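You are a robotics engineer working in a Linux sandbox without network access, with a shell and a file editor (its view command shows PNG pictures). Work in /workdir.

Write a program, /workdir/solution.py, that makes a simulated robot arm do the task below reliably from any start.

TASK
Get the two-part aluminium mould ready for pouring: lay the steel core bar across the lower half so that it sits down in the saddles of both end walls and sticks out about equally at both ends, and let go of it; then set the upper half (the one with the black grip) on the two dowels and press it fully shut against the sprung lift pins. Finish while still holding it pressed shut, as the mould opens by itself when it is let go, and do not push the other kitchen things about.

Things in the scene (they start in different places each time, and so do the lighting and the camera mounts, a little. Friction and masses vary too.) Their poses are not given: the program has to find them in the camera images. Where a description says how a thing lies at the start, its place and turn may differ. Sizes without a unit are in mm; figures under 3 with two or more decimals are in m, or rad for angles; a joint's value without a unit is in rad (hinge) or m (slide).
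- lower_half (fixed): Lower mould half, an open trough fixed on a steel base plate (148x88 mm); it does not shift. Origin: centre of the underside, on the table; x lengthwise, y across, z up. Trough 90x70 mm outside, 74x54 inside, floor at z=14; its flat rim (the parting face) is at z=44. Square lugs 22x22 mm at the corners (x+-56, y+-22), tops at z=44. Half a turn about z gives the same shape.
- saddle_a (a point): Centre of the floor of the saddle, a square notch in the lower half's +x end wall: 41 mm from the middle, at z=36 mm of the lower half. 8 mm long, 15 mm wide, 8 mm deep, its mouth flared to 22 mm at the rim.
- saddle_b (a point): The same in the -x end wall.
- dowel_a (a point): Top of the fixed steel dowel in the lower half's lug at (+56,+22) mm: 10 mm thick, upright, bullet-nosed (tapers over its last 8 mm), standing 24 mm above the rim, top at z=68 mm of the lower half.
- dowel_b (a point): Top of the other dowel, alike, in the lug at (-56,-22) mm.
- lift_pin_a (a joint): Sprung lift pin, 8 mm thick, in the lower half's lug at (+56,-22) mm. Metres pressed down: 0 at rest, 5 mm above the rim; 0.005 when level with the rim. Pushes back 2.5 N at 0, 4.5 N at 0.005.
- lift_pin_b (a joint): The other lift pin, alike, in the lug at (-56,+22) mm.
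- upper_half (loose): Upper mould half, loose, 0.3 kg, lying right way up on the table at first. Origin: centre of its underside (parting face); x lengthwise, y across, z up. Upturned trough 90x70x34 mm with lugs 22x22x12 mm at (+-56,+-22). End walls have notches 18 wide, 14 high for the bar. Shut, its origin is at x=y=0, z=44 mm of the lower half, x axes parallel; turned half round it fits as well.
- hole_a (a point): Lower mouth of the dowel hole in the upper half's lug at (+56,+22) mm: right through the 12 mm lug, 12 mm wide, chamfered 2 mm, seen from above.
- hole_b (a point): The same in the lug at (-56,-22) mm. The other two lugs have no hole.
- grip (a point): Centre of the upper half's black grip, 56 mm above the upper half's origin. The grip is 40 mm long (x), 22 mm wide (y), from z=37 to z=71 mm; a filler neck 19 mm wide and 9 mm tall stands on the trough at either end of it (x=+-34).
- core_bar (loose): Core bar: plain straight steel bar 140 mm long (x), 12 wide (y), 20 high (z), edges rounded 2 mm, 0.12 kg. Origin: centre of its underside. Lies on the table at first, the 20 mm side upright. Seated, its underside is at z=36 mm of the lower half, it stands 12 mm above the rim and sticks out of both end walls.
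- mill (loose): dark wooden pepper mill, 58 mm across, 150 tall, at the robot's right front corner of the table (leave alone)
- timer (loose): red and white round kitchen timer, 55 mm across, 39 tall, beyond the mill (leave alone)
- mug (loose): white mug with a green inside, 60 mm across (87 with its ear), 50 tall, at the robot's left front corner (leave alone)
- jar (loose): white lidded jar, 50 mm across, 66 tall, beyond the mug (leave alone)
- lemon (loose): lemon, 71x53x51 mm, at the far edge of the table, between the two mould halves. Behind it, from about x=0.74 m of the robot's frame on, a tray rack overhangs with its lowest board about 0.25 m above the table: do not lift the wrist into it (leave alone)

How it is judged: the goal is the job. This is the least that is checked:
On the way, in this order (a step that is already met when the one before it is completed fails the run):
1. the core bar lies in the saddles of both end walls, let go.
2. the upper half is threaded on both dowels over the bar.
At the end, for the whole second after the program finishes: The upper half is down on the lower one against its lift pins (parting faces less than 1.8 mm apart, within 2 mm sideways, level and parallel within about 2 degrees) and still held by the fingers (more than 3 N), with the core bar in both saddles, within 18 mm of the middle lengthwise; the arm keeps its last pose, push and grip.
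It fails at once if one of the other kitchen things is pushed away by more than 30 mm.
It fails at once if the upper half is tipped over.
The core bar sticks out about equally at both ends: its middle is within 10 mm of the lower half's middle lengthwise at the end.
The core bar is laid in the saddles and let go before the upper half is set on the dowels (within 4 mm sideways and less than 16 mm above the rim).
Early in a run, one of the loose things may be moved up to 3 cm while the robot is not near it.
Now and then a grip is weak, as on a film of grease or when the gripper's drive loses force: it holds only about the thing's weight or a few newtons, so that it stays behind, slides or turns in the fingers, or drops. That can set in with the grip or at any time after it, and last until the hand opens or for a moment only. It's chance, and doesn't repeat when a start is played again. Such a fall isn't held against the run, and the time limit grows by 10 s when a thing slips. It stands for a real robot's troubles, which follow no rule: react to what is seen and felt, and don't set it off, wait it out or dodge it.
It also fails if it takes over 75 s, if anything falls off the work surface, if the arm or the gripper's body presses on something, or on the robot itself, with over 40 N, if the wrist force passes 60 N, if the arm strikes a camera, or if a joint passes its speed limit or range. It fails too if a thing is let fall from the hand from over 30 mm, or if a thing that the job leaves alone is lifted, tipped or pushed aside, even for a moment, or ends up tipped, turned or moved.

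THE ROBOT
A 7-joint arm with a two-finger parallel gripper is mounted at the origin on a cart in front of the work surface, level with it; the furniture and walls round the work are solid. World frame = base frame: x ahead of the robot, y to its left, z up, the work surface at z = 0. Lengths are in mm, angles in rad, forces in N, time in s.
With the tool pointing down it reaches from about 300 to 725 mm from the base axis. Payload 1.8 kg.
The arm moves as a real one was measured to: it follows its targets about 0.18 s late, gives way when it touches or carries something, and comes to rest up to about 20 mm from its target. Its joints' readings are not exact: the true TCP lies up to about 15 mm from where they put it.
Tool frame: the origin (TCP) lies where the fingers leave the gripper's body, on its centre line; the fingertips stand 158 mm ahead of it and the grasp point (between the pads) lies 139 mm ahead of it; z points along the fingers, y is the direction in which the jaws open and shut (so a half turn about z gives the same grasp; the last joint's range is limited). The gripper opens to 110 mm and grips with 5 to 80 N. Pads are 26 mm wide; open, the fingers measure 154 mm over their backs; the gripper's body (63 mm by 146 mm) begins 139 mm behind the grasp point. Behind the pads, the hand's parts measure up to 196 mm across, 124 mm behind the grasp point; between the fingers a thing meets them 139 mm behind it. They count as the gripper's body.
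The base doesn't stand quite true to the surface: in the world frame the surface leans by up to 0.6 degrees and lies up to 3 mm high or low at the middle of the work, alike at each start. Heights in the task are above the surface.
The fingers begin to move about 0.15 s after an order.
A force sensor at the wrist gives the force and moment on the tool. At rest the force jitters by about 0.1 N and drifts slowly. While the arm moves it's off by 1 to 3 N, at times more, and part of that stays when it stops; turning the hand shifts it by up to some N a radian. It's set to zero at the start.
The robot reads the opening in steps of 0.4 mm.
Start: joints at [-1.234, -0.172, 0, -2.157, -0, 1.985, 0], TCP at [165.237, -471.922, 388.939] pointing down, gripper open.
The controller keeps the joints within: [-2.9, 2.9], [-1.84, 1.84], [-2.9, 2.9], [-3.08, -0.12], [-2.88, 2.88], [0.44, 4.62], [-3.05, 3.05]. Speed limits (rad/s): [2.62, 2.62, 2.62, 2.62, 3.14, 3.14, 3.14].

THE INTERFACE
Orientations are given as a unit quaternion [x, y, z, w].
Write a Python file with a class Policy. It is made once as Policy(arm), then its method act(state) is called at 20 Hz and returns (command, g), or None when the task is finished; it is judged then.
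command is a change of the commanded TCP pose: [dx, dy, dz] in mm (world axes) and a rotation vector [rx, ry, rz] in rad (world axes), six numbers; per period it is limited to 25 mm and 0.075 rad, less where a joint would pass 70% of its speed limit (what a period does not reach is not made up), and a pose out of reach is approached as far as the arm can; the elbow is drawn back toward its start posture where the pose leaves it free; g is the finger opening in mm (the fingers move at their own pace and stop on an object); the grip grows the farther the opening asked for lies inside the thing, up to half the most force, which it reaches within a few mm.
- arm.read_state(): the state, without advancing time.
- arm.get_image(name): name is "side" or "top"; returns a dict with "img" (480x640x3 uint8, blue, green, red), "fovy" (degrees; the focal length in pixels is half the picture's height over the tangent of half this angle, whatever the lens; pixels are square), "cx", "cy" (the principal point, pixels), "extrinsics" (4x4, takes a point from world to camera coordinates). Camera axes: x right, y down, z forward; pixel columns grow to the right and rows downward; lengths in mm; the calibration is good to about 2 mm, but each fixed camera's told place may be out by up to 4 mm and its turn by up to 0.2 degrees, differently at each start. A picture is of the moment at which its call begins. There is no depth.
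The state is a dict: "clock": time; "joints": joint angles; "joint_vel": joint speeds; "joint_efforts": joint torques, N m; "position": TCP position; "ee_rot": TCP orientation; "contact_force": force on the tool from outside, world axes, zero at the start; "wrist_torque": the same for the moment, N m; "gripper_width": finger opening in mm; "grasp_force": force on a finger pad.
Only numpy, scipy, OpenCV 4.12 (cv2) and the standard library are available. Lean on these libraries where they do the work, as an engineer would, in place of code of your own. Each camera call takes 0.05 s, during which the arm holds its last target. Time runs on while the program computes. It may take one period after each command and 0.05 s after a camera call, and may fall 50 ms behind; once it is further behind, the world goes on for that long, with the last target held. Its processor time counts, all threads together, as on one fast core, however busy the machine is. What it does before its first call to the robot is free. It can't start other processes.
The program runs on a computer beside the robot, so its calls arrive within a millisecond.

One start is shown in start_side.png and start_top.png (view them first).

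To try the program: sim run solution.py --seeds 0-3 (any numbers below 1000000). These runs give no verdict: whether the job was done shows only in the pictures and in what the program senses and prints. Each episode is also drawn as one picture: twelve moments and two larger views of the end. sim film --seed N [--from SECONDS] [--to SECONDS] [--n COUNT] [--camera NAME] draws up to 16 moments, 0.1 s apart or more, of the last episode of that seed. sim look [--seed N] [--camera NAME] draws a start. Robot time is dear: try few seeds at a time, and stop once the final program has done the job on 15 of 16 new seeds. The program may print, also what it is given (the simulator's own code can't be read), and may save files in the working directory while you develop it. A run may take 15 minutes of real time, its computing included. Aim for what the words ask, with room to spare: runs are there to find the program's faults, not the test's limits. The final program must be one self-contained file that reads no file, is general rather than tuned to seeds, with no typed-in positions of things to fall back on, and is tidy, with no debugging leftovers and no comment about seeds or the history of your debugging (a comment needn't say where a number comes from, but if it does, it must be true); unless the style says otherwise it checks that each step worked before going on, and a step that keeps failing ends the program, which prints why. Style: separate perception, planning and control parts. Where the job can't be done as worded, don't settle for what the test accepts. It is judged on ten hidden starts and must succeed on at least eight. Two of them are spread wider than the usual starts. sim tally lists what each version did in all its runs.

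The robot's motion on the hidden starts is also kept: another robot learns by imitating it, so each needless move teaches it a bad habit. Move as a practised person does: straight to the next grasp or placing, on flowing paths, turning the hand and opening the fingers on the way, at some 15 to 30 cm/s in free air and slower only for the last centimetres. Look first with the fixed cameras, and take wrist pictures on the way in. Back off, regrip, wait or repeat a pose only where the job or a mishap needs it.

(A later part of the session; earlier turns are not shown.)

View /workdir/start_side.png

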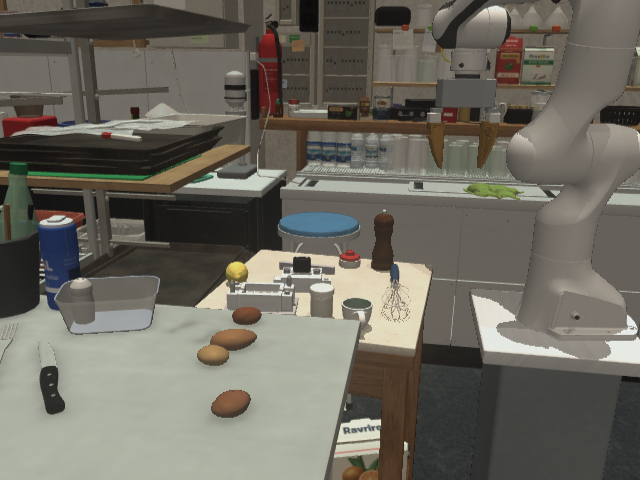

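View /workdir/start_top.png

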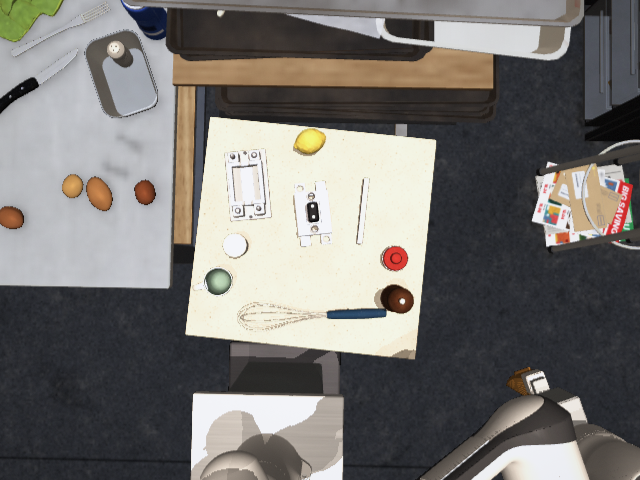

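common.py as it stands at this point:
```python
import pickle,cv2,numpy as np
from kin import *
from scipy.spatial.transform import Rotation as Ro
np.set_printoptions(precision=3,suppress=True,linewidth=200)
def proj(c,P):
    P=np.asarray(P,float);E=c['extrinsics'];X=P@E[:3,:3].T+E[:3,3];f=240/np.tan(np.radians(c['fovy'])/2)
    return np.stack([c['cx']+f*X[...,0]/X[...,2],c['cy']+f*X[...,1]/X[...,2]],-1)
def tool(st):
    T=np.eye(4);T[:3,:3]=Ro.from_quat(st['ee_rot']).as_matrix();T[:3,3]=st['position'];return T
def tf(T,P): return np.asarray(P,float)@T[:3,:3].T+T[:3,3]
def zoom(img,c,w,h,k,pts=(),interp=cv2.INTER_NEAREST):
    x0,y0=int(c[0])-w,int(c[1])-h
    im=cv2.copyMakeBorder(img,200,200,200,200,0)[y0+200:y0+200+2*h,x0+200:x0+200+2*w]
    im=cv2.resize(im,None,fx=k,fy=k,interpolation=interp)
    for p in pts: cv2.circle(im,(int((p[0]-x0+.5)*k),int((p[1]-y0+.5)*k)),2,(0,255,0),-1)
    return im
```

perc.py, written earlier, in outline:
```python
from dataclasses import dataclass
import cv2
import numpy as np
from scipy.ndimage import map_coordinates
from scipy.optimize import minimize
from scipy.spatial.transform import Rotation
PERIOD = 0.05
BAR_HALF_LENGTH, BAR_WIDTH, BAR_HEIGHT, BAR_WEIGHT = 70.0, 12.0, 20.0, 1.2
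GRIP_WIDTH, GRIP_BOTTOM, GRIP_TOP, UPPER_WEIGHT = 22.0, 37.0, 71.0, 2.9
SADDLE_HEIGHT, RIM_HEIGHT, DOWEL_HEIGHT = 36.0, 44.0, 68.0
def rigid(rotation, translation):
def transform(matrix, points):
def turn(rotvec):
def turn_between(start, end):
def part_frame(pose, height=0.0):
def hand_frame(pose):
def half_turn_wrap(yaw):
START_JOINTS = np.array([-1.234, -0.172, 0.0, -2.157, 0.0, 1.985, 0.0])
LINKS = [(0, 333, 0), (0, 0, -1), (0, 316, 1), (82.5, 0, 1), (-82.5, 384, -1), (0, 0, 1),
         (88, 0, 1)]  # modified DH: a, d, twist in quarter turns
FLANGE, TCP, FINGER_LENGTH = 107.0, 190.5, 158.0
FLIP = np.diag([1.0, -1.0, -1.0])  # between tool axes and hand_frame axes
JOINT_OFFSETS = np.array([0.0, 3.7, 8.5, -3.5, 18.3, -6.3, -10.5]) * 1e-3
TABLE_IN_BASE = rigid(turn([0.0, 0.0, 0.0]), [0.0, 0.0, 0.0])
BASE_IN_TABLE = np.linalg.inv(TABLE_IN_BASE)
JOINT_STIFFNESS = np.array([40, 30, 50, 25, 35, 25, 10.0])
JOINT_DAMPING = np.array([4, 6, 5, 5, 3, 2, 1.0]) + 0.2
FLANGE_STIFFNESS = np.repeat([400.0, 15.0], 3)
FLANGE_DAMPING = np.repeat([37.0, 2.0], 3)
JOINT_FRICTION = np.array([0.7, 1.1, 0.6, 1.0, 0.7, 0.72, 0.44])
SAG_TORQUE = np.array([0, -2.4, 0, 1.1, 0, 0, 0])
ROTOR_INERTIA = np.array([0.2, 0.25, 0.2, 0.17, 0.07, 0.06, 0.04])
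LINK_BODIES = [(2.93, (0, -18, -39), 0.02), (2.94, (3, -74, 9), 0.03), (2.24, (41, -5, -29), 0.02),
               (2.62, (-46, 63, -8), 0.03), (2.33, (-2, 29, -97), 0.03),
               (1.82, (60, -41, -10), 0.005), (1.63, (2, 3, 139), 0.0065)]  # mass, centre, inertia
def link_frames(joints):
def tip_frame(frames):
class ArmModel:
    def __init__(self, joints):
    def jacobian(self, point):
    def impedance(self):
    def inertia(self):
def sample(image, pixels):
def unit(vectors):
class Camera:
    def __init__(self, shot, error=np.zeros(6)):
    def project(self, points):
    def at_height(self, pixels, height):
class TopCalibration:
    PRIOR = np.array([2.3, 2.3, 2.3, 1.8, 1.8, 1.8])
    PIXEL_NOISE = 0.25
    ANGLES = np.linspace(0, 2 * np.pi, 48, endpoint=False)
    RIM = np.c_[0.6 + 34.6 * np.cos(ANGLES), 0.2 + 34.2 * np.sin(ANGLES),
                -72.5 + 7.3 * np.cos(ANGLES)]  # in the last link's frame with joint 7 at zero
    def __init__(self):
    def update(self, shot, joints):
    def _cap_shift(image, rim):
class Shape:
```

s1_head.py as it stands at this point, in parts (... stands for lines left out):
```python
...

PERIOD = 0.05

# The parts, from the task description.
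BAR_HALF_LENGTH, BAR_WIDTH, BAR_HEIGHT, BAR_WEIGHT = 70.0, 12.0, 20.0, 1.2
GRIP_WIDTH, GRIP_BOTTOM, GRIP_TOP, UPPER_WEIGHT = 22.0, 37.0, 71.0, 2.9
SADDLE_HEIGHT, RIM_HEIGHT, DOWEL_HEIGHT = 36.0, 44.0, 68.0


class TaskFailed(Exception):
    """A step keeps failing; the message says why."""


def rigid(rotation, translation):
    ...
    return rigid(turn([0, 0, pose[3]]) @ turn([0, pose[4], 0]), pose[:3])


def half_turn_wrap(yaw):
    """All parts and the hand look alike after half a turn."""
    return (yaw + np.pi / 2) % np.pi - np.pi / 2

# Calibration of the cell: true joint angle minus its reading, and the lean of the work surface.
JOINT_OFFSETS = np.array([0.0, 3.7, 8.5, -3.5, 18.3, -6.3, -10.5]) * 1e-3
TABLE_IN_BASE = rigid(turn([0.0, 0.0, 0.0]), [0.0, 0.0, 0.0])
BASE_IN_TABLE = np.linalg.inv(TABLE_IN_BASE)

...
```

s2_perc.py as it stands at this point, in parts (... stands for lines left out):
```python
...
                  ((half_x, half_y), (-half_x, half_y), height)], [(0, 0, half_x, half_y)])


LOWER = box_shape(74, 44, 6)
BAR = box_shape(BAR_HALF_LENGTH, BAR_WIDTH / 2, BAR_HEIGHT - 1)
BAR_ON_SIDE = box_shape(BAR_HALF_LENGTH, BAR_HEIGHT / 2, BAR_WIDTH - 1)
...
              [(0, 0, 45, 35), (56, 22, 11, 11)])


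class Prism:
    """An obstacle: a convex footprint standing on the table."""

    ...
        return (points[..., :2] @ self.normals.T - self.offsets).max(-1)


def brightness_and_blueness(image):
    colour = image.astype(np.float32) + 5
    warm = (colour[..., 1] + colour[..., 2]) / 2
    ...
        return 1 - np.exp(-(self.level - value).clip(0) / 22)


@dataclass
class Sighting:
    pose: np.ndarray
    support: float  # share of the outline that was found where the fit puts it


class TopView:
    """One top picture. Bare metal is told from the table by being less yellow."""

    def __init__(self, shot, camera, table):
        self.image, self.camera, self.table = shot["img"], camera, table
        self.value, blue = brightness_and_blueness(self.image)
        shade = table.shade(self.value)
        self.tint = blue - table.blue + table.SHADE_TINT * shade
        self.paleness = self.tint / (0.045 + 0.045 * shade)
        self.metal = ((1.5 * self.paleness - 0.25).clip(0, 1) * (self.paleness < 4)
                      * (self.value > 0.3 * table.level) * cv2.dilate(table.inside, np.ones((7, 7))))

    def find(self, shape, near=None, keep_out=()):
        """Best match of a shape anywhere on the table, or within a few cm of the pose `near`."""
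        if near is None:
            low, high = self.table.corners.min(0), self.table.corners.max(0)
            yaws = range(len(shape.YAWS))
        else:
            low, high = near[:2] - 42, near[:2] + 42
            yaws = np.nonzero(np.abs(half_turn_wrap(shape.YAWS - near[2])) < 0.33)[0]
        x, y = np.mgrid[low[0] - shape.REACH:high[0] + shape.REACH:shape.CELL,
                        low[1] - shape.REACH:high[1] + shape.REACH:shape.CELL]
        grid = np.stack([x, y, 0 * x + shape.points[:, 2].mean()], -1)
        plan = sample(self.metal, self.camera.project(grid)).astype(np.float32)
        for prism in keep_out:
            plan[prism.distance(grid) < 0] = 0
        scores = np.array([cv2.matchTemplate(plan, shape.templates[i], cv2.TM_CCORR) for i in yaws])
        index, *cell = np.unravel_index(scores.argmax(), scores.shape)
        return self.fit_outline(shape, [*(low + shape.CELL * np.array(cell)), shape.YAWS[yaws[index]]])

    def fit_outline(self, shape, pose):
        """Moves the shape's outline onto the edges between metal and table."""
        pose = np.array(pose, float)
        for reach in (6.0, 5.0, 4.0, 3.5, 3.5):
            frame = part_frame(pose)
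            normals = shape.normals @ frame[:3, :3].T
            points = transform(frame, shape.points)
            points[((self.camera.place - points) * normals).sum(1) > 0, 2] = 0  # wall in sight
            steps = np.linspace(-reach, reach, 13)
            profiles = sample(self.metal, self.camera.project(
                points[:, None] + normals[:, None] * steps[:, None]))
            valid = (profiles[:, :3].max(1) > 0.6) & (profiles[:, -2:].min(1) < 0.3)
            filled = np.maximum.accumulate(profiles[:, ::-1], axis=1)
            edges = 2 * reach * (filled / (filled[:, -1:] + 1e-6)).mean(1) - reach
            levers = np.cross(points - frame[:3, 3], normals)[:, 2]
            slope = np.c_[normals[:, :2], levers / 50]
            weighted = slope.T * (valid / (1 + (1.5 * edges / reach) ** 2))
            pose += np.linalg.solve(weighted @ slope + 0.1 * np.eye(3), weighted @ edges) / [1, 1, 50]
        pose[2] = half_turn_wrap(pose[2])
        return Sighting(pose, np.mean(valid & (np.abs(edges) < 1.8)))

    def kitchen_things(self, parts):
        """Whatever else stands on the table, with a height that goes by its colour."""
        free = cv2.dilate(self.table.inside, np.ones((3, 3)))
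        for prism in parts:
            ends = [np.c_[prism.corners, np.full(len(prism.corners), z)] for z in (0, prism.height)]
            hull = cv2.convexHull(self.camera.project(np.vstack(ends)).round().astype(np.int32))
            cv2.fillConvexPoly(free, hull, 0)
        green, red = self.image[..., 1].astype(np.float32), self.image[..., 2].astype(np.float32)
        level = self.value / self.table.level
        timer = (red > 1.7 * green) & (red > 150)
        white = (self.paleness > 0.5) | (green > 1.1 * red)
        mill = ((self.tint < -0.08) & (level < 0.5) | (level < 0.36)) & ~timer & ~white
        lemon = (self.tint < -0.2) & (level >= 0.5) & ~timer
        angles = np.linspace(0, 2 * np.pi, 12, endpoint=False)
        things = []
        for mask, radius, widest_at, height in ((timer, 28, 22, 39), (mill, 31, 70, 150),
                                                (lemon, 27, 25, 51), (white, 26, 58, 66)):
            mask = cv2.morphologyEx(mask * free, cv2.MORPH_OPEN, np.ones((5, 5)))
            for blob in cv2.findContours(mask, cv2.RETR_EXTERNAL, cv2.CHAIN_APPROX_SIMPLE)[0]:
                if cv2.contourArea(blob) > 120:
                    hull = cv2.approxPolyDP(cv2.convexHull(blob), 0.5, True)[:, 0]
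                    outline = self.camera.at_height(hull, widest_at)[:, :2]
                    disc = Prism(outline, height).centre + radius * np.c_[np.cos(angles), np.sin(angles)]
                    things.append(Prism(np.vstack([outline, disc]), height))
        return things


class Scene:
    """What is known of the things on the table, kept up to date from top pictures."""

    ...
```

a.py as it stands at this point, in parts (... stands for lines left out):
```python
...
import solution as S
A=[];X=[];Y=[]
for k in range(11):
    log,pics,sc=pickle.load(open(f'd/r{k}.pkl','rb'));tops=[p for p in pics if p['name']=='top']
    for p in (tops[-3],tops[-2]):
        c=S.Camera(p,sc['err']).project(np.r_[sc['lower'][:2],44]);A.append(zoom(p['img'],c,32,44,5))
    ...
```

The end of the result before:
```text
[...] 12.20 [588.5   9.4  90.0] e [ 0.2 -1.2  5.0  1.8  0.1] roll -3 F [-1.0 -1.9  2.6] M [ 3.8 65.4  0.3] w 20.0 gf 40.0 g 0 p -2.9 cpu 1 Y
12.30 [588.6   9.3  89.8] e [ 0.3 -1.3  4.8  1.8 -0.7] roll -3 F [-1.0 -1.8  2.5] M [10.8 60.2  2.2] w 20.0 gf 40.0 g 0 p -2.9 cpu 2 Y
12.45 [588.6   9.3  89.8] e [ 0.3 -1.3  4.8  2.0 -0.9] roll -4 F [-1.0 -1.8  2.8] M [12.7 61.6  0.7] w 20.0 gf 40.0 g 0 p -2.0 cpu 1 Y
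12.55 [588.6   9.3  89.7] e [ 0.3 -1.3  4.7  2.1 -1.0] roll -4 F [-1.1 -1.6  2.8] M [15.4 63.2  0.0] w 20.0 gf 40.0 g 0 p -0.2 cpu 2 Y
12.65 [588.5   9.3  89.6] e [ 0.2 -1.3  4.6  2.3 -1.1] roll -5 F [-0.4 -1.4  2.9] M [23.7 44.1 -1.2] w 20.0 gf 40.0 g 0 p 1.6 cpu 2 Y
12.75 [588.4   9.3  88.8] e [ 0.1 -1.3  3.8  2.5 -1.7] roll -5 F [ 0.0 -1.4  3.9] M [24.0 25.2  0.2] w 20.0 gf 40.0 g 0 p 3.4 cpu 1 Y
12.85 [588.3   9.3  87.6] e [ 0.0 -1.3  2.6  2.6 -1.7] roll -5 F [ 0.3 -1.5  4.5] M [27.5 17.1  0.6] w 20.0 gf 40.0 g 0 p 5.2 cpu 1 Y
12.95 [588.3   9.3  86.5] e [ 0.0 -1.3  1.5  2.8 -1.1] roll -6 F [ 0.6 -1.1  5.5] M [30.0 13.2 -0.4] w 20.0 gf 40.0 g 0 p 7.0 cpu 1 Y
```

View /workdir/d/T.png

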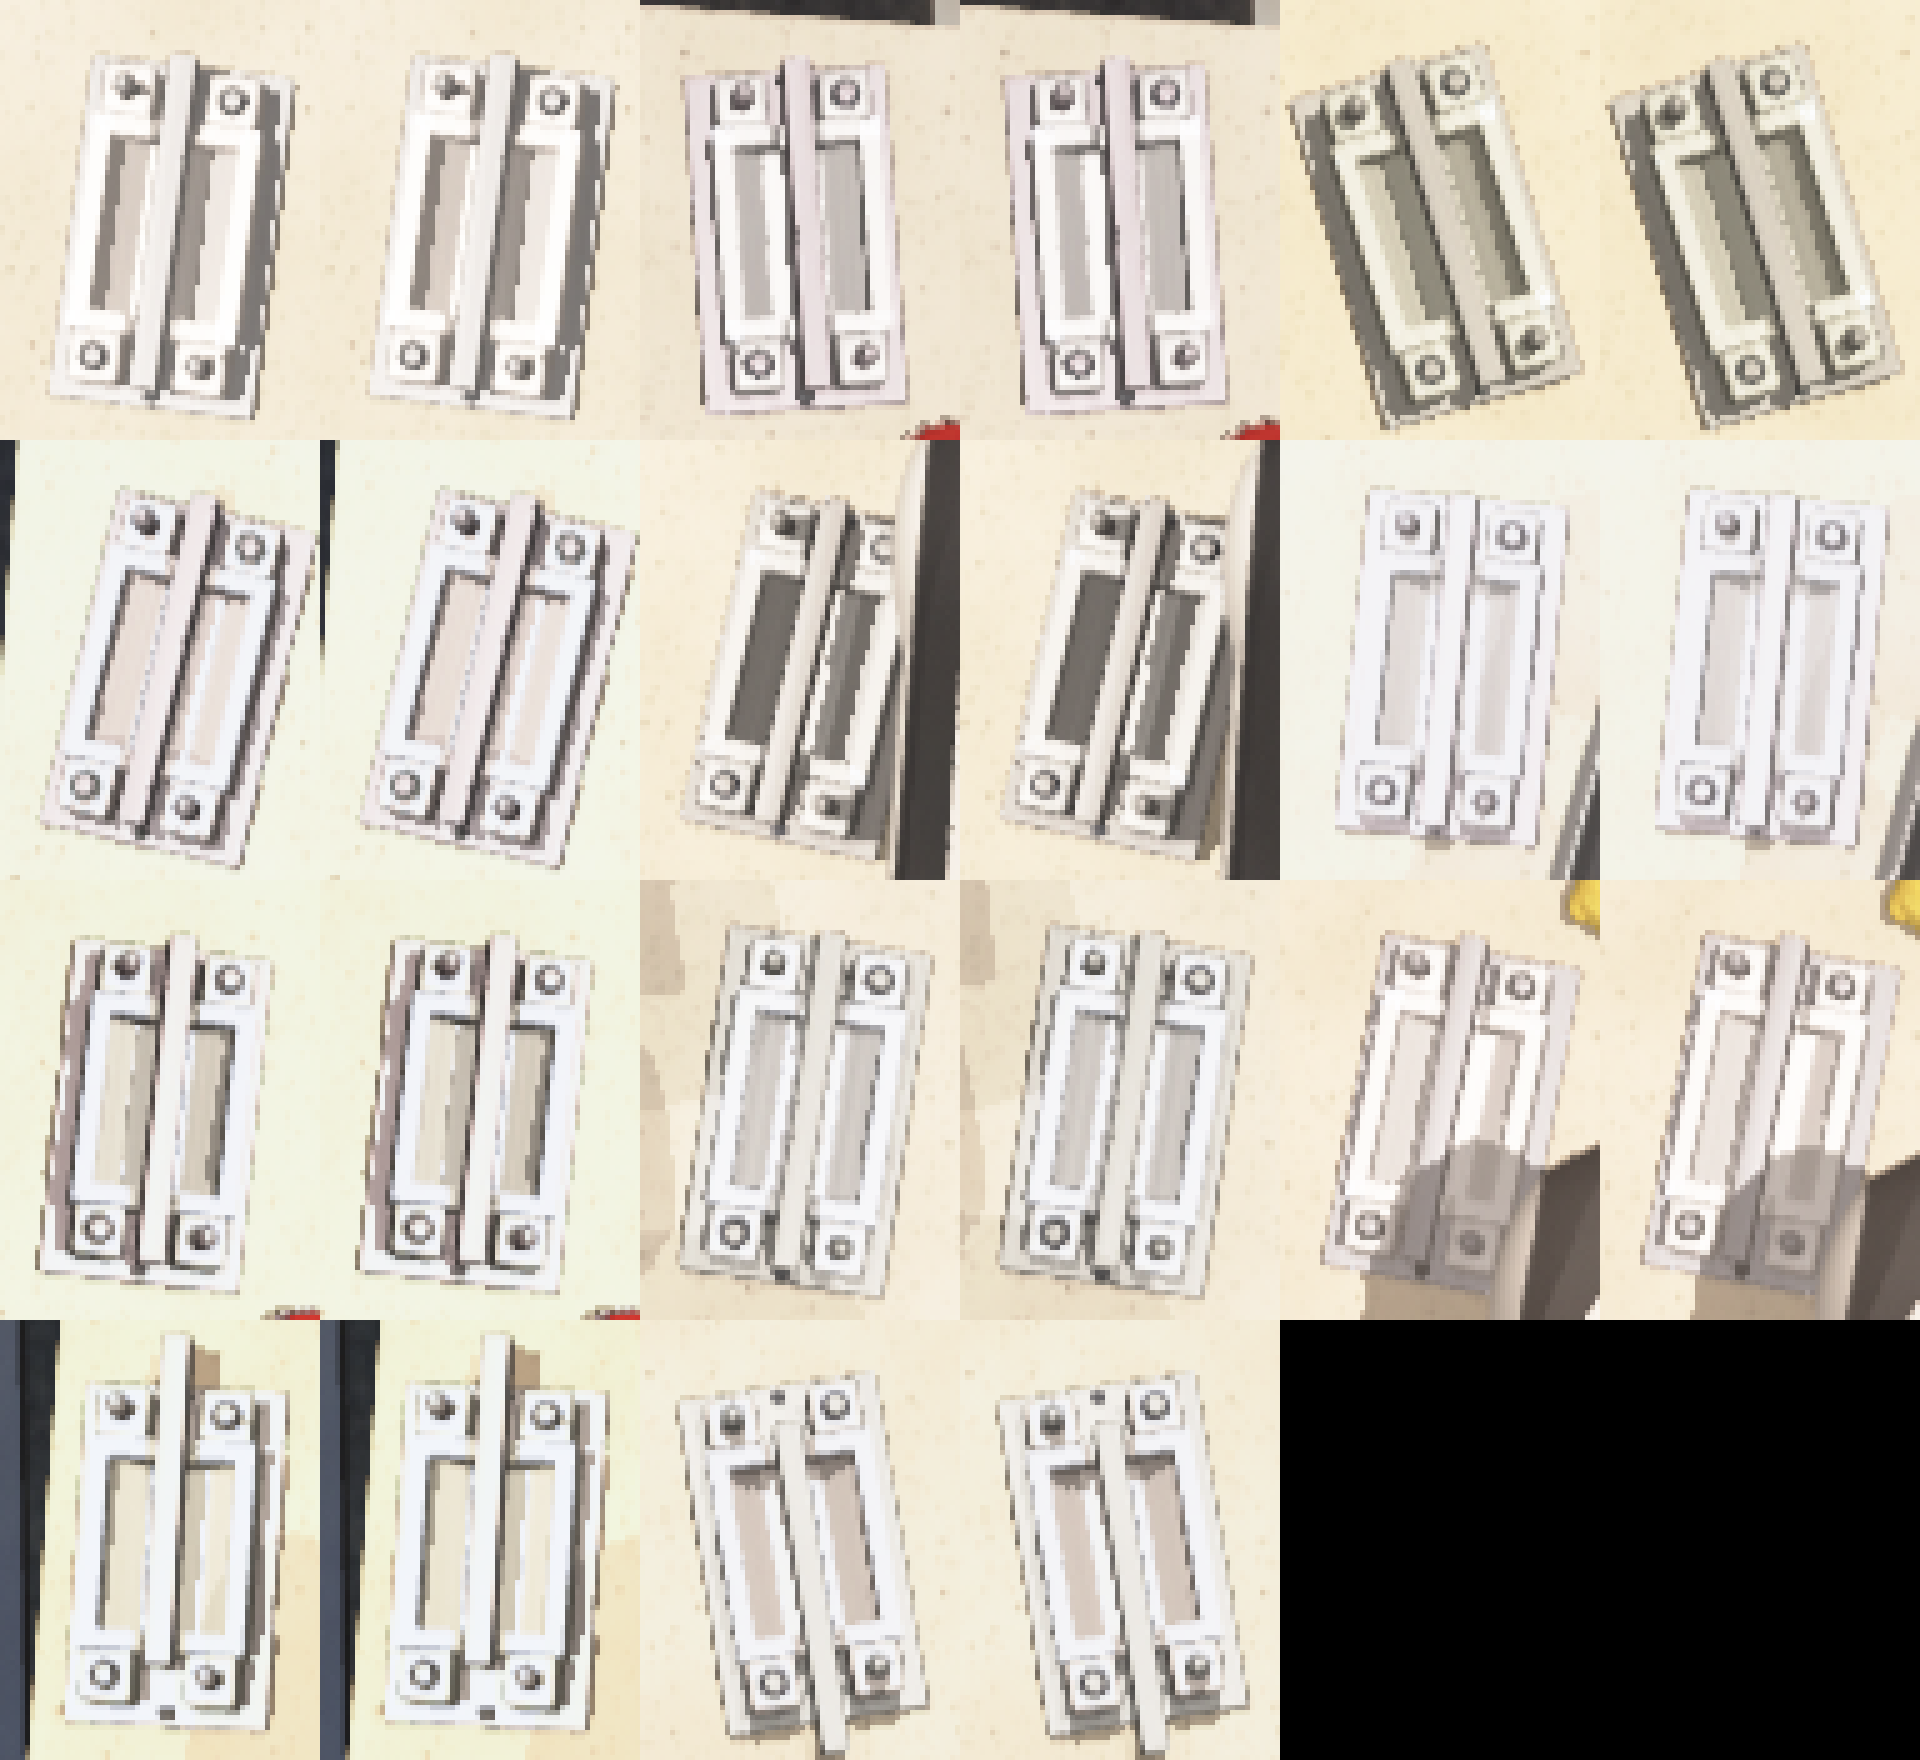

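```bash
cd /workdir; python3 - <<'E'
s=open('s1_head.py').read()
a=s.index("# The parts, from");b=s.index("class TaskFailed")
s=s[:a]+'''# Heights above the table in the lower half.
SADDLE_HEIGHT, RIM_HEIGHT, PIN_HEIGHT, DOWEL_HEIGHT = 36.0, 44.0, 49.0, 68.0


'''+s[b:]
s=s.replace('''class TaskFailed(Exception):
    """A step keeps failing; the message says why."""
''','''class Mishap(Exception):
    """A step went wrong in a way that a fresh look and another try may mend."""


class TaskFailed(Exception):
    """The job cannot be finished; the message says why."""
''')
s=s.replace("TABLE_IN_BASE = rigid(turn([0.0, 0.0, 0.0]), [0.0, 0.0, 0.0])","TABLE_IN_BASE = rigid(turn([0.0033, -0.0110, 0.0]), [0.0, 0.0, -5.8])")
open('s1_head.py','w').write(s)

s=open('s2_perc.py').read()
# shapes keep only what is needed
a=s.index("LOWER = box_shape");b=s.index("class Prism:")
s=s[:a]+'''LOWER_SHAPE = box_shape(74, 44, 6)
BAR_SHAPE = box_shape(70, 6, 19)
TOPPLED_BAR_SHAPE = box_shape(70, 10, 11)
UPPER_SHAPE = Shape([((45, 35), (-45, 35), 34), ((45, -9), (45, 9), 34),
                     ((67, 11), (67, 33), 12), ((67, -33), (67, -11), 12),
                     ((67, 33), (50, 33), 12), ((50, -33), (67, -33), 12),
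                     ((50, 11), (67, 11), 12), ((67, -11), (50, -11), 12)],
                    [(0, 0, 45, 35), (56, 22, 11, 11)])


'''+s[b:]
s=s.replace('''def brightness_and_blueness''','''@dataclass
class Part:
    """A loose part: its build, how it is gripped, and where it is believed to lie."""
    name: str
    shape: Shape
    boxes: list  # half length, half width, bottom and top of its blocks, the largest first
    weight: float
    grip_width: float
    grip_height: float  # of the fingertips above the part's underside
    grip_offsets: tuple  # places along the part at which it may be gripped
    pose: np.ndarray = None
    height: float = 0.0  # of its underside above the table

    @property
    def frame(self):
        return part_frame(self.pose, self.height)

    def prisms(self):
        return [Prism.box(self.pose, half_x, half_y, self.height + top)
                for half_x, half_y, _, top in self.boxes]


def new_edge_scores(camera, image, reference, plane, lines, low, high, angles, hidden=None):
    """How well an outline fits the edges that are in `image` but not in `reference`.

    The outline's `lines` (u0, v0, u1, v1) run along the x or y axis of the frame `plane`. It is
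    tried at the given angles and at shifts from `low` to `high` in that plane. Returns scores
    between 0 and 1 and, for each, the candidate (u, v, angle).
    """
    cell = 1.5
    corners = np.reshape(lines, (-1, 2))
    first = corners.min(0) - 2 * cell
    size = np.ceil((corners.max(0) - first) / cell).astype(int) + 3
    templates = np.zeros((2, size[1], size[0]), np.float32)
    for line in np.round((np.reshape(lines, (-1, 2, 2)) - first) / cell).astype(int):
        cv2.line(templates[int(line[0, 1] == line[1, 1])], tuple(line[0]), tuple(line[1]), 1)
    templates *= (np.array([0.35, 0.65]) / templates.sum((1, 2)))[:, None, None]
    u, v = (np.arange(start, stop + 1e-3, cell) for start, stop in zip(low, high))
    extent = (len(u) + size[0] - 1, len(v) + size[1] - 1)
    grid = np.float32([(0, 0), (extent[0], 0), extent, (0, extent[1])])
    now, change = image.astype(np.float32), image.astype(np.float32) - reference
    if hidden is not None:
        now[hidden] = np.nan
    scores, candidates = [], []
    for angle in angles:
        rotation = turn([0, 0, angle])
        window = transform(plane, np.c_[first + low + cell * grid, np.zeros(4)] @ rotation.T)
        warp = cv2.getPerspectiveTransform(camera.project(window).astype(np.float32), grid)
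        views = [cv2.warpPerspective(picture, warp, extent) for picture in (now, change)]
        score = 0
        for axis, template in enumerate(templates):
            steps = np.minimum(*(np.abs(cv2.Sobel(view, -1, 1 - axis, axis)) for view in views))
            steps = np.nan_to_num(np.maximum.reduce(cv2.split(steps)) / 4)
            score = score + cv2.matchTemplate(steps / (steps + 14), template, cv2.TM_CCORR)
        shifts = np.stack(np.meshgrid(u, v), -1).reshape(-1, 2) @ rotation[:2, :2].T
        scores.append(score.ravel())
        candidates.append(np.c_[shifts, np.full(len(shifts), angle)])
    return np.concatenate(scores), np.concatenate(candidates)


def match_silhouette(mask, polygons, reach):
    """Pixel shift that best lays convex polygons on a mask, and the match's quality up to 1."""
    corners = np.vstack(polygons)
    first, last = corners.min(0).astype(int) - 4, corners.max(0).astype(int) + 5
    if (first < reach).any() or (last + reach > mask.shape[::-1]).any():
        return np.zeros(2), 0.0
    fine = np.zeros((last - first)[::-1] * 8, np.float32)
    for polygon in polygons:
        cv2.fillConvexPoly(fine, cv2.convexHull(((polygon - first + 0.5) * 8).astype(np.int32)), 1)
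    inside = cv2.resize(fine, None, fx=1 / 8, fy=1 / 8, interpolation=cv2.INTER_AREA)
    ring = cv2.dilate(inside, np.ones((7, 7))) - inside
    window = mask[first[1] - reach:last[1] + reach, first[0] - reach:last[0] + reach]
    scores = cv2.matchTemplate(window.astype(np.float32), (inside - ring) / inside.sum(), cv2.TM_CCORR)
    scores = cv2.resize(scores, None, fx=4, fy=4, interpolation=cv2.INTER_CUBIC)
    _, quality, _, place = cv2.minMaxLoc(scores)
    return (np.array(place) + 0.5) / 4 - 0.5 - reach, quality


def brightness_and_blueness''')
s=s.replace('''    support: float  # share of the outline that was found where the fit puts it
''','''    support: float  # share of the outline that was found where the fit puts it
    end_support: float  # the same for the ends alone, which fix the place lengthwise

    def is_good(self, support):
        return self.support > support and self.end_support > 0.35
''')
s=s.replace("        return Sighting(pose, np.mean(valid & (np.abs(edges) < 1.8)))\n",'''        found = valid & (np.abs(edges) < 1.8)
        return Sighting(pose, found.mean(), found[shape.normals[:, 0] != 0].mean())

    def find_bar_on(self, lower, first):
        """Pose of the bar where it lies across the lower half, from the edges new since `first`."""
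        lines = [(-70, -6, 70, -6), (-70, 6, 70, 6), (-70, -6, -70, 6), (70, -6, 70, 6)]
        plane = part_frame(lower, SADDLE_HEIGHT + 18)
        scores, candidates = new_edge_scores(self.camera, self.image, first.image, plane, lines,
                                             (-45, -45), (45, 45), np.arange(-0.6, 0.61, 0.04))
        u, v, angle = candidates[scores.argmax()]
        return np.r_[transform(plane, [u, v, 0])[:2], lower[2] + angle], scores.max()

    def bar_overhang(self, lower):
        """How far off the middle the seated bar is, judged by an end seen beyond the base plate."""
        steps = np.arange(60, 115, 0.5)
        for side in (1, -1):
            frame = part_frame(lower)
            facing = (self.camera.place - transform(frame, [70 * side, 0, 0])) @ frame[:3, 0] * side > 0
            height = SADDLE_HEIGHT + (0 if facing else 19)
            line = transform(frame, np.c_[side * steps, 0 * steps, 0 * steps + height])
            table = sample(self.metal, self.camera.project(line)) < 0.5
            reach = steps[table.argmax()]
            flanks = transform(frame, [(side * (reach - 2), y, height) for y in (-16, 16)])
            if table.any() and reach > 74 and sample(self.metal, self.camera.project(flanks)).max() < 0.4:
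                return side * (reach - 70)
        return 0.0

    def find_grip(self, around, height):
        """Place of the upper half's black grip near a pose, if it is there."""
        top = transform(part_frame(around, height), [(x, y, 0) for x in (-20, 20) for y in (-11, 11)])
        pixels = self.camera.project(top)
        black = ((0.5 - self.value / self.table.level) * 10).clip(0, 1)
        shift, quality = match_silhouette(black, [pixels], 30)
        return self.camera.at_height(pixels.mean(0) + shift, height)[:2] if quality > 0.4 else None
''')
s=s.replace("(green > 1.1 * red)","(green > 1.06 * red)").replace("(white, 26, 58, 66)","(white, 26, 58, 66)")
s=s[:s.index("class Scene:")]+'''class SideView:
    """Side pictures: they show a part in the fingers, and one that the arm hides from above."""

    def __init__(self, shot):
        self.reference = shot["img"]
        self.camera = Camera(shot)
        self.told_principal = self.camera.principal
        self.shifts = []

    def look(self, shot, state):
        """Takes in a picture and lines the camera up with the amber fingers in it."""
        self.image, self.hand = shot["img"], ArmModel(np.asarray(state["joints"])).hand
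        blue, green, red = cv2.split(self.image.astype(np.float32) + 1)
        amber = (blue < 0.6 * red) & (green > 0.58 * red) & (green < 0.84 * red)
        self.camera.principal = self.told_principal
        gap = state["gripper_width"] / 2
        fingers = [self.camera.project(transform(self.hand, [
            (x, side * (gap + y), z) for x in (-13, 13)
            for y, z in ((0.3, 0), (1.2, 0), (23, 43), (38, 88), (0.3, 88))])) for side in (-1, 1)]
        shift, quality = match_silhouette(amber, fingers, 9)
        if quality > 0.6:
            self.shifts = self.shifts[-6:] + [shift]
        if self.shifts:
            self.camera.principal = self.told_principal + np.median(self.shifts, axis=0)
        self.fingers = cv2.dilate(amber.astype(np.uint8), np.ones((2, 2))) > 0

    def find(self, part, frame, low, high, pitches):
        """Where the part is seen if it is clearly not at `frame`: (along, up, pitch) from there."""
        if not self.shifts:
            return None
        plane = frame @ rigid(turn([np.pi / 2, 0, 0]), np.zeros(3))
        scores, candidates = new_edge_scores(self.camera, self.image, self.reference, plane,
                                             self._outline(part, frame), low, high, -pitches,
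                                             self.fingers)
        unmoved = scores[(np.abs(candidates) < [2.5, 2.5, 0.03]).all(1)].max()
        self.debug = (candidates[scores.argmax()], scores.max(), unmoved)
        if scores.max() > max(0.42, unmoved + 0.1):
            return candidates[scores.argmax()] * [1, 1, -1]
        return None

    def _outline(self, part, frame):
        """The part's silhouette edges, cast from the camera onto its upright middle plane."""
        eye = transform(np.linalg.inv(frame), self.camera.place)

        def cast(x, y, z):
            return (eye + ((x, y, z) - eye) * eye[1] / (eye[1] - y))[::2]

        lines = []
        for half_x, half_y, bottom, top in part.boxes:
            near = np.copysign(half_y, eye[1])
            levels = [(near, bottom)] * (bottom == 0) + [(-near, top)] * (top > 15)
            for y, z in levels:
                (u0, v), (u1, _) = cast(-half_x, y, z), cast(half_x, y, z)
                lines.append((u0, v, u1, v))
            for x in (-half_x, half_x):
                y = max((near, -near), key=lambda y: cast(x, y, top)[0] * x)
                (u, v0), (_, v1) = cast(x, y, bottom), cast(x, y, top)
                lines.append((u, v0, u, v1))
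        return lines

    def pushed_pose(self, part):
        """New pose of a part on the table that is seen to have been pushed, else None."""
        seen = self.find(part, part.frame, (-33, -15), (33, 15), np.zeros(1))
        if seen is None:
            return None
        middle = part.boxes[0][3] / 2
        pixel = self.camera.project(transform(part.frame, [seen[0], 0, seen[1] + middle]))
        return np.r_[self.camera.at_height(pixel, middle)[:2], part.pose[2]]

    def slip(self, part, in_hand):
        """The held part's new place (along, up, pitch) in the hand's frame if it has slipped."""
        frame = self.hand @ in_hand_frame(in_hand)
        seen = self.find(part, frame, (-33, -30), (33, 12), np.arange(-0.3, 0.31, 0.05))
        if seen is None:
            return None
        return np.r_[transform(in_hand_frame(in_hand), [seen[0], 0, seen[1]])[::2], in_hand[2] + seen[2]]


class Scene:
    """What is known of the things on the table, kept up to date from top pictures."""

    def __init__(self, shot):
        self.calibration = TopCalibration()
        self.table = Tabletop(shot)
        self.first = self.latest = TopView(shot, Camera(shot), self.table)
        self.bar = Part("core bar", BAR_SHAPE, [(70, 6, 0, 20)], weight=1.2, grip_width=12,
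                        grip_height=4.5, grip_offsets=(0, -7, 7, -14, 14, -20, 20))
        self.upper = Part("upper half", UPPER_SHAPE, [(67, 33, 0, 12), (45, 35, 12, 34), (20, 11, 37, 71)],
                          weight=2.9, grip_width=22, grip_height=41, grip_offsets=(0,))
        lower = self.first.find(LOWER_SHAPE)
        self.lower = lower.pose
        if not (lower.is_good(0.6) and self.find_on_table(self.upper, 0.6)
                and self.find_on_table(self.bar, 0.6)):
            raise TaskFailed("the mould halves and the core bar are not all in the top picture")
        self.things = self.first.kitchen_things(self.mould_prisms())

    def look(self, shot, state):
        """Takes in a picture, and carries what is known over to the better calibrated camera."""
        self.calibration.update(shot, np.asarray(state["joints"]))
        old, new = self.latest.camera, Camera(shot, self.calibration.error)

        def carried(points):
            return new.at_height(old.project(np.c_[points, np.zeros(len(points))]), 0.0)[:, :2]

        def carried_pose(pose):
            start, end = carried(transform(part_frame(pose), [(-50, 0, 0), (50, 0, 0)])[:, :2])
            return np.r_[(start + end) / 2, np.arctan2(*(end - start)[::-1])]

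        self.lower, self.bar.pose, self.upper.pose = map(
            carried_pose, (self.lower, self.bar.pose, self.upper.pose))
        self.things = [Prism(carried(thing.corners), thing.height) for thing in self.things]
        self.latest = TopView(shot, new, self.table)

    def follow(self, part):
        """Updates a part on the table in case it was pushed; says whether it is in sight."""
        sighting = self.latest.fit_outline(part.shape, part.pose)
        if sighting.is_good(0.5) and np.abs((sighting.pose - part.pose) * [1, 1, 60]).max() < 1.5:
            return True
        sighting = self.latest.find(part.shape, near=part.pose, keep_out=self.lower_prisms()[:1])
        if sighting.is_good(0.75):
            part.pose = sighting.pose
        return sighting.is_good(0.75)

    def follow_things(self):
        """Updates kitchen things that were pushed; says whether there was one."""
        pushed = False
        for seen in self.latest.kitchen_things(self.mould_prisms()):
            for index, known in enumerate(self.things):
                if (seen.height == known.height and abs(seen.area / known.area - 1) < 0.2
                        and 8 < np.linalg.norm(seen.centre - known.centre) < 40):
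                    self.things[index], pushed = seen, True
        return pushed

    def find_on_table(self, part, support):
        keep_out = self.lower_prisms()[:1] + (self.upper.prisms()[:1] if part is self.bar else [])
        sighting = self.latest.find(part.shape, keep_out=keep_out)
        if sighting.is_good(support):
            part.pose, part.height = sighting.pose, 0.0
        return sighting.is_good(support)

    def find_on_mould(self, part):
        """Looks for a part on top of the lower half, which must be in full view."""
        if not self.latest.fit_outline(LOWER_SHAPE, self.lower).is_good(0.65):
            return False
        if part is self.bar:
            pose, score = self.latest.find_bar_on(self.lower, self.first)
            if score < 0.4:
                return False
            part.pose = pose
            along, across, turned = self.offset_from_lower(pose)
            part.height = SADDLE_HEIGHT if abs(across) + 41 * abs(turned) < 4 else RIM_HEIGHT
            return True
        place = self.latest.find_grip(self.lower, PIN_HEIGHT + 71)
        if place is None:
            return False
        threaded = np.linalg.norm(place - self.lower[:2]) < 4
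        part.pose = self.lower.copy() if threaded else np.r_[place, self.lower[2]]
        part.height = PIN_HEIGHT if threaded else PIN_HEIGHT + 12
        return True

    def bar_has_toppled(self):
        keep_out = self.lower_prisms()[:1] + self.upper.prisms()[:1]
        return self.latest.find(TOPPLED_BAR_SHAPE, keep_out=keep_out).is_good(0.8)

    def offset_from_lower(self, pose):
        place = transform(np.linalg.inv(part_frame(self.lower)), [*pose[:2], 0])
        return place[0], place[1], half_turn_wrap(pose[2] - self.lower[2])

    def bar_is_laid(self):
        return self.bar.height == SADDLE_HEIGHT and abs(self.offset_from_lower(self.bar.pose)[0]) < 6

    def lower_prisms(self):
        return [Prism.box(self.lower, 74, 44, 8), Prism.box(self.lower, 67, 35, PIN_HEIGHT),
                Prism.box(self.lower, 5, 5, DOWEL_HEIGHT, (56, 22)),
                Prism.box(self.lower, 5, 5, DOWEL_HEIGHT, (-56, -22))]

    def mould_prisms(self, without=None):
        return self.lower_prisms() + [prism for part in (self.bar, self.upper) if part is not without
                                      for prism in part.prisms()]

    def obstacles(self, without=None):
        return self.things + self.mould_prisms(without)


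'''
open('s2_perc.py','w').write(s)
s=open('s1_head.py').read()
s=s.replace("def half_turn_wrap",'''def in_hand_frame(in_hand):
    """A held part's frame within the hand's, from its (along, up, pitch)."""
    return rigid(turn([0, in_hand[2], 0]), [in_hand[0], 0, in_hand[1]])


def half_turn_wrap''')
open('s1_head.py','w').write(s)
E
cat s1_head.py s2_perc.py > perc.py; cat > ts.py <<'E'
from common import *
import perc as S,time,sys
np.set_printoptions(precision=2)
for k in range(11):
    log,pics,r=pickle.load(open(f'd/r{k}.pkl','rb'));tops=[p for p in pics if p['name']=='top'];sides=[p for p in pics if p['name']=='side']
    sc=S.Scene(tops[0]);o=[]
    for p in tops[1:]:
        t=time.time();sc.look(p,p['st'])
        if p['st']['clock']<5:
            b=sc.bar.pose;f=sc.follow(sc.bar);o.append('%d:%.0f'%(f,np.linalg.norm(sc.bar.pose-b)))
        if p['st']['clock']<9:
            b=sc.upper.pose;f=sc.follow(sc.upper);o.append('u%d:%.0f'%(f,np.linalg.norm(sc.upper.pose-b))+'T'*sc.follow_things()+'(%.0f)'%((time.time()-t)*1e3))
    print('== r',k,' '.join(o))
    v=S.TopView(tops[-2],sc.latest.camera,sc.table);t=time.time();p,s=v.find_bar_on(sc.lower,sc.first);print(' bar on',np.array(sc.offset_from_lower(p)),s,time.time()-t,'overhang',v.bar_overhang(sc.lower),v.fit_outline(S.LOWER_SHAPE,sc.lower).support)
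    sv=S.SideView(sides[0]);sv.look(sides[0],sides[0]['st']);o=[]
    for p in sides[1:]:
        t=time.time();sv.look(p,p['st']);part=sc.bar if p['st']['clock']<8 else sc.upper
        s=sv.slip(part,np.array([0,-part.grip_height,0]));d=sv.debug
        o.append('%s z%.0f %s %.2f/%.2f%s'%(part.name[0],sv.hand[2,3],d[0],d[1],d[2],'' if s is None else ' SLIP'));dt=time.time()-t
    print(' ',' | '.join(o),np.array(sv.shifts).std(0),dt)
E
OMP_NUM_THREADS=1 python3 ts.py
```

```text
== r 0 1:0 u1:0(11) 1:0 u1:0(13) 1:0 u1:0(12) 1:0 u1:0(12) 0:0 u0:0(28) 0:0 u1:0(19) u1:0(12) u1:0T(10) u0:0T(18) u0:0T(17)
 bar on [ -0. -12.   0.] 0.66924 0.031100749969482422 overhang 0.0 0.9743589743589743
  c z5 [-1.5 -3.   0. ] 0.37/0.30 | c z25 [-1.5 -4.5  0. ] 0.45/0.31 SLIP | c z79 [-1.5 -3.   0. ] 0.59/0.55 | c z83 [ 0.  -1.5  0. ] 0.63/0.63 | c z63 [ 0.  -1.5  0. ] 0.45/0.45 | c z42 [ 0.  -1.5  0. ] 0.39/0.39 | c z40 [ 0. -3.  0.] 0.41/0.38 | u z41 [ 0.  -1.5  0. ] 0.32/0.32 | u z59 [ 0. -3.  0.] 0.44/0.43 | u z110 [-1.5 -3.   0. ] 0.49/0.48 | u z118 [ 0.  -1.5  0. ] 0.48/0.48 | u z118 [ 0. -3.  0.] 0.50/0.50 | u z107 [ 0. -3.  0.] 0.46/0.45 | u z93 [0. 0. 0.] 0.47/0.47 | u z89 [-1.5 -3.   0. ] 0.43/0.43 | u z84 [-0.   1.5  0. ] 0.39/0.39 [0.11 1.9 ] 0.03817582130432129
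== r 1 1:0 u1:0(12) 1:0 u1:0(11) 1:0 u1:0(12) 1:0 u1:0(11) 1:0 u1:0(11) 0:0 u1:0(19) u1:0T(10) u0:0(18) u0:0(18) u0:0T(18)
 bar on [-0.   1.5  0. ] 0.6234023 0.02942371368408203 overhang 0.0 0.967948717948718
  c z5 [-31.18 -25.63  -0.15] 0.34/0.28 | c z34 [ 0.  -1.5  0. ] 0.66/0.66 | c z81 [ 0.  -7.5  0. ] 0.54/0.25 SLIP | c z82 [ 0. -3.  0.] 0.54/0.49 | c z80 [ 0.  -1.5  0. ] 0.51/0.51 | c z62 [-1.5 -4.5  0. ] 0.49/0.46 | c z44 [ 0. -3.  0.] 0.39/0.36 | c z41 [-1.5 -1.5  0. ] 0.43/0.43 | u z39 [1.5 1.5 0. ] 0.24/0.24 | u z65 [-0.   1.5  0. ] 0.33/0.33 | u z115 [-0.   1.5  0. ] 0.35/0.35 | u z118 [-1.5  1.5  0. ] 0.35/0.35 | u z119 [-1.5  1.5  0. ] 0.46/0.46 | u z107 [-1.5  1.5  0. ] 0.42/0.42 | u z94 [-1.5  1.5  0. ] 0.36/0.36 | u z88 [-1.5  1.5  0. ] 0.35/0.35 | u z83 [-1.5  3.   0. ] 0.29/0.27 [0.11 0.11] 0.03655385971069336
== r 2 1:0 u1:0(12) 1:0 u1:0(12) 1:0 u1:0(11) 1:0 u1:0(11) 1:0 u1:0T(13) 0:0 u1:0T(19) u1:0(10) u1:0(10) u0:0T(18) u0:0T(19) u0:0(17)
 bar on [ 3.  -1.5  0. ] 0.6687218 0.028449535369873047 overhang 0.0 0.9807692307692307
  c z4 [-1.5 -1.5  0. ] 0.35/0.35 | c z33 [-1.65 -2.92 -0.05] 0.54/0.49 | c z80 [-1.5 -1.5  0. ] 0.49/0.49 | c z82 [-1.5 -1.5  0. ] 0.57/0.57 | c z70 [-1.5 -3.   0. ] 0.54/0.53 | c z48 [-1.5 -3.   0. ] 0.49/0.48 | c z41 [ -1.5 -12.    0. ] 0.48/0.21 SLIP | u z40 [-1.95 -8.91 -0.05] 0.19/0.11 | u z65 [-1.5 -6.   0. ] 0.40/0.21 | u z115 [ 0.3  -5.99  0.05] 0.39/0.18 | u z119 [-3. -6.  0.] 0.39/0.21 | u z120 [-3.  -7.5  0. ] 0.47/0.22 SLIP | u z113 [-1.5 -7.5  0. ] 0.48/0.23 SLIP | u z101 [-3. -9.  0.] 0.47/0.23 SLIP | u z88 [-1.5 -9.   0. ] 0.51/0.26 SLIP | u z88 [-1.5 -9.   0. ] 0.51/0.26 SLIP | u z83 [-1.5  3.   0. ] 0.44/0.42 [0.25 2.36] 0.035445213317871094
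== r 3 1:0 u1:0(12) 1:0 u1:0(12) 1:0 u1:0(13) 1:0 u1:0T(13) 1:0 u1:0T(14) 0:0 u1:0(24) 0:0 u1:0(21) u1:0(14) u1:0(12) u1:0(11) u0:0(21) u0:0(20)
 bar on [4.5 0.  0. ] 0.6655345 0.029507160186767578 overhang 0.0 0.967948717948718
  c z4 [-25.92   7.71   0.05] 0.28/0.27 | c z34 [0. 0. 0.] 0.63/0.63 | c z80 [ 0.  -1.5  0. ] 0.50/0.50 | c z80 [-1.5 -0.   0. ] 0.49/0.49 | c z62 [-1.5 -1.5  0. ] 0.44/0.44 | c z43 [-13.71  -3.82  -0.05] 0.40/0.35 | c z40 [-13.63  -2.32  -0.05] 0.41/0.34 | u z41 [ 0.  -1.5  0. ] 0.33/0.33 | u z67 [ 0.  -1.5  0. ] 0.41/0.41 | u z115 [ 0.  -1.5  0. ] 0.45/0.45 | u z118 [ 0.  -1.5  0. ] 0.42/0.42 | u z119 [ 0.  -1.5  0. ] 0.47/0.47 | u z113 [-1.5 -0.   0. ] 0.43/0.43 | u z100 [0. 0. 0.] 0.46/0.46 | u z89 [0. 0. 0.] 0.38/0.38 | u z89 [0. 0. 0.] 0.38/0.38 | u z84 [ 0.  -1.5  0. ] 0.34/0.34 [0.09 0.16] 0.03434038162231445
== r 4 1:0 u1:0(12) 1:0 u1:29(20) 1:0 u1:0(12) 1:0 u1:0(13) 1:0 u1:0(12) 0:0 u1:0(20) u1:0(11) u1:0(10) u0:0(20) u0:0T(19)
 bar on [3.  1.5 0. ] 0.6969661 0.027630329132080078 overhang 0.0 0.7564102564102564
  c z4 [ 0.  -1.5  0. ] 0.33/0.33 | c z34 [-1.5 -3.   0. ] 0.51/0.47 | c z79 [ 0. -3.  0.] 0.52/0.50 | c z82 [-15.  -25.5   0. ] 0.45/0.41 | c z67 [ 0.07 -1.5   0.05] 0.47/0.44 | c z45 [-13.5  -1.5   0. ] 0.44/0.35 | c z40 [-13.88  11.95  -0.1 ] 0.37/0.32 | u z41 [-11.25 -25.97   0.15] 0.41/0.41 | u z67 [-18.  -22.5   0. ] 0.45/0.42 | u z115 [0. 0. 0.] 0.50/0.50 | u z119 [0. 0. 0.] 0.45/0.45 | u z118 [0. 0. 0.] 0.43/0.43 | u z112 [-0.   1.5  0. ] 0.45/0.45 | u z97 [0. 0. 0.] 0.48/0.48 | u z89 [-0.   1.5  0. ] 0.47/0.47 | u z84 [1.5 0.  0. ] 0.37/0.37 [0.18 0.23] 0.04016375541687012
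== r 5 1:0 u1:0(11) 1:0 u1:0(13) 1:0 u1:0(13) 1:0 u1:0(12) 0:0 u0:0(27) u1:0(11) u1:0(12) u0:0(17) u0:0(18)
 bar on [1.5 1.5 0. ] 0.6510699 0.026235103607177734 overhang 0.0 1.0
  c z5 [ 0.  -1.5  0. ] 0.34/0.34 | c z34 [ 1.5 -3.   0. ] 0.42/0.37 | c z80 [-1.5 -1.5  0. ] 0.53/0.53 | c z84 [ 12.  -25.5   0. ] 0.39/0.38 | c z72 [ 3.15 -2.85  0.05] 0.45/0.43 | c z48 [ 1.5 -1.5  0. ] 0.43/0.43 | c z41 [ 1.5 -3.   0. ] 0.42/0.40 | u z42 [-19.5 -28.5   0. ] 0.34/0.26 | u z69 [-3.3  -5.84 -0.05] 0.42/0.33 | u z132 [-1.5 -3.   0. ] 0.51/0.44 | u z189 [-1.5 -4.5  0. ] 0.46/0.37 | u z202 [-1.5 -4.5  0. ] 0.47/0.40 | u z200 [-1.5 -1.5  0. ] 0.51/0.51 | u z158 [ 0. -3.  0.] 0.43/0.42 | u z108 [ -3.97 -19.33  -0.05] 0.35/0.35 | u z93 [-1.5 -4.5  0. ] 0.40/0.40 | u z90 [-3.15 -2.85 -0.05] 0.41/0.38 | u z85 [ 0.  -1.5  0. ] 0.40/0.40 [0.16 0.12] 0.033583879470825195
== r 6 1:0 u1:0(11) 1:0 u1:0(11) 1:0 u1:0(11) 1:0 u1:0(11) 1:23 u1:0T(21) 0:0 u1:0T(20) 0:0 u1:0T(19) u1:0T(11) u1:0(11) u0:0(19) u0:0(20) u0:0(20)
 bar on [-0.  0.  0.] 0.67023647 0.03014230728149414 overhang 0.0 0.967948717948718
  c z4 [ 1.57 -1.42  0.05] 0.61/0.60 | c z33 [ 0. -3.  0.] 0.65/0.60 | c z81 [ 0.07 -1.5   0.05] 0.53/0.51 | c z81 [-1.5 -0.   0. ] 0.50/0.50 | c z67 [0. 0. 0.] 0.54/0.54 | c z46 [ 0.15 -3.    0.05] 0.54/0.53 | c z40 [ 0.  -1.5  0. ] 0.46/0.46 | u z40 [-0.   1.5  0. ] 0.32/0.32 | u z66 [-1.5  1.5  0. ] 0.43/0.43 | u z115 [-1.5  1.5  0. ] 0.43/0.43 | u z119 [-27.6  -25.38   0.1 ] 0.32/0.32 | u z120 [-0.   1.5  0. ] 0.45/0.45 | u z114 [-0.   1.5  0. ] 0.43/0.43 | u z104 [0. 0. 0.] 0.43/0.43 | u z90 [ 0. -3.  0.] 0.40/0.39 | u z88 [ 0.  -1.5  0. ] 0.39/0.39 | u z83 [1.5 1.5 0. ] 0.32/0.32 [0.09 0.16] 0.03747272491455078
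== r 7 1:0 u1:0(11) 1:0 u1:0(12) 1:0 u1:0(11) 1:0 u1:0(11) 0:0 u1:0(20) 0:0 u1:24(25) u1:0(10) u0:0T(17) u0:0T(18)
 bar on [3.  1.5 0. ] 0.68242615 0.02848672866821289 overhang 0.0 0.9807692307692307
  c z5 [  0. -12.   0.] 0.43/0.26 SLIP | c z33 [-1.35 -3.07  0.05] 0.47/0.45 | c z79 [-3. -3.  0.] 0.43/0.36 | c z83 [-1.5 -3.   0. ] 0.51/0.47 | c z68 [-1.5 -3.   0. ] 0.62/0.59 | c z46 [-1.5 -3.   0. ] 0.55/0.50 | c z41 [-1.5 -3.   0. ] 0.53/0.50 | u z39 [-3.  -1.5  0. ] 0.28/0.28 | u z71 [  1.42 -28.46   0.05] 0.39/0.18 | u z116 [-28.15 -34.59   0.15] 0.31/0.11 | u z119 [-28.5  -4.5   0. ] 0.30/0.16 | u z112 [-19.5  -3.    0. ] 0.30/0.26 | u z98 [-19.5  12.    0. ] 0.30/0.05 | u z86 [-19.39 -32.1    0.1 ] 0.27/0.17 | u z64 [  9.  -13.5   0. ] 0.34/0.07 [0.09 0.42] 0.035601139068603516
== r 8 1:0 u1:0(11) 1:0 u1:0(11) 1:0 u1:0(12) 1:0 u1:0(10) 1:0 u1:0(11) 0:0 u1:0(18) u1:17T(16) u1:0T(12) u0:0T(17) u0:0(16)
 bar on [ 1.5 -1.5  0. ] 0.62546384 0.023766279220581055 overhang 0.0 0.8461538461538461
  c z5 [-7.5 -7.5  0. ] 0.32/0.16 | c z33 [-1.5 -7.5  0. ] 0.61/0.23 SLIP | c z80 [-1.5 -4.5  0. ] 0.56/0.37 SLIP | c z81 [-1.5 -3.   0. ] 0.57/0.54 | c z66 [ 0. -3.  0.] 0.47/0.44 | c z45 [-8.76 -4.94  0.05] 0.34/0.28 | c z41 [-10.5  -4.5   0. ] 0.36/0.28 | u z41 [ 0.  -1.5  0. ] 0.39/0.39 | u z67 [ 0. -6.  0.] 0.47/0.44 | u z115 [ 0.  -1.5  0. ] 0.42/0.42 | u z119 [ 1.5 -1.5  0. ] 0.41/0.41 | u z113 [ 0. -3.  0.] 0.38/0.36 | u z101 [ 0.  -1.5  0. ] 0.37/0.37 | u z89 [-1.5 -1.5  0. ] 0.37/0.37 | u z89 [-1.5 -1.5  0. ] 0.37/0.37 | u z85 [ 0. -3.  0.] 0.29/0.25 [0.   0.11] 0.03284716606140137
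== r 9 1:18 u1:0(20) 1:0 u1:0(13) 1:0 u1:0(12) 1:0 u1:0T(13) 1:0 u1:0(13) 0:0 u1:0T(21) 0:0 u1:0(20) 0:0 u1:0(23) u1:0T(11) u1:0T(10) u0:0(19) u0:0T(19)
 bar on [16.5 -3.   0. ] 0.6853794 0.02694845199584961 overhang 18.5 0.967948717948718
  c z4 [-25.5  12.    0. ] 0.37/0.15 | c z33 [16.5 -1.5  0. ] 0.53/0.28 SLIP | c z79 [15.  -1.5  0. ] 0.56/0.31 SLIP | c z80 [15.  0.  0.] 0.55/0.31 SLIP | c z62 [16.5 -3.   0. ] 0.50/0.27 SLIP | c z43 [15.  -7.5  0. ] 0.51/0.32 SLIP | c z40 [15. -6.  0.] 0.50/0.37 SLIP | u z41 [ 0.  -1.5  0. ] 0.38/0.38 | u z67 [-1.5 -3.   0. ] 0.44/0.43 | u z115 [-1.5 -1.5  0. ] 0.46/0.46 | u z118 [-1.5 -0.   0. ] 0.41/0.41 | u z119 [0. 0. 0.] 0.46/0.46 | u z111 [0. 0. 0.] 0.45/0.45 | u z99 [-1.5 -0.   0. ] 0.44/0.44 | u z89 [0. 0. 0.] 0.44/0.44 | u z84 [ 0.  -1.5  0. ] 0.39/0.39 [0.13 0.13] 0.03476858139038086
== r 10 1:24 u1:0(18) 1:0 u1:0(12) 1:0 u1:0(12) 1:0 u1:0(11) 1:0 u1:0(11) 0:0 u1:0(19) u1:0(10) u0:0(17) u0:0(21)
 bar on [-19.48   0.78  -0.04] 0.6424347 0.026354312896728516 overhang -20.0 0.9743589743589743
  c z5 [-21.  -13.5   0. ] 0.52/0.12 SLIP | c z34 [-21.  -10.5   0. ] 0.54/0.08 SLIP | c z81 [-22.5  -6.    0. ] 0.55/0.08 SLIP | c z82 [-21.  -10.5   0. ] 0.52/0.05 SLIP | c z74 [-22.5 -10.5   0. ] 0.54/0.05 SLIP | c z50 [-22.5 -10.5   0. ] 0.47/0.05 SLIP | c z41 [-22.5  -9.    0. ] 0.44/0.06 SLIP | u z40 [-3.  -7.5  0. ] 0.27/0.14 | u z67 [-1.5 -6.   0. ] 0.46/0.33 SLIP | u z115 [ 0. -6.  0.] 0.41/0.20 | u z119 [-1.5 -6.   0. ] 0.59/0.31 SLIP | u z115 [-3.  -7.5  0. ] 0.54/0.29 SLIP | u z101 [-1.5 -7.5  0. ] 0.42/0.25 SLIP | u z88 [ -1.5 -12.    0. ] 0.43/0.23 SLIP | u z88 [ -3. -12.   0.] 0.46/0.25 SLIP | u z83 [-1.5 -7.5  0. ] 0.41/0.26 [0.09 1.1 ] 0.03392529487609863
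```

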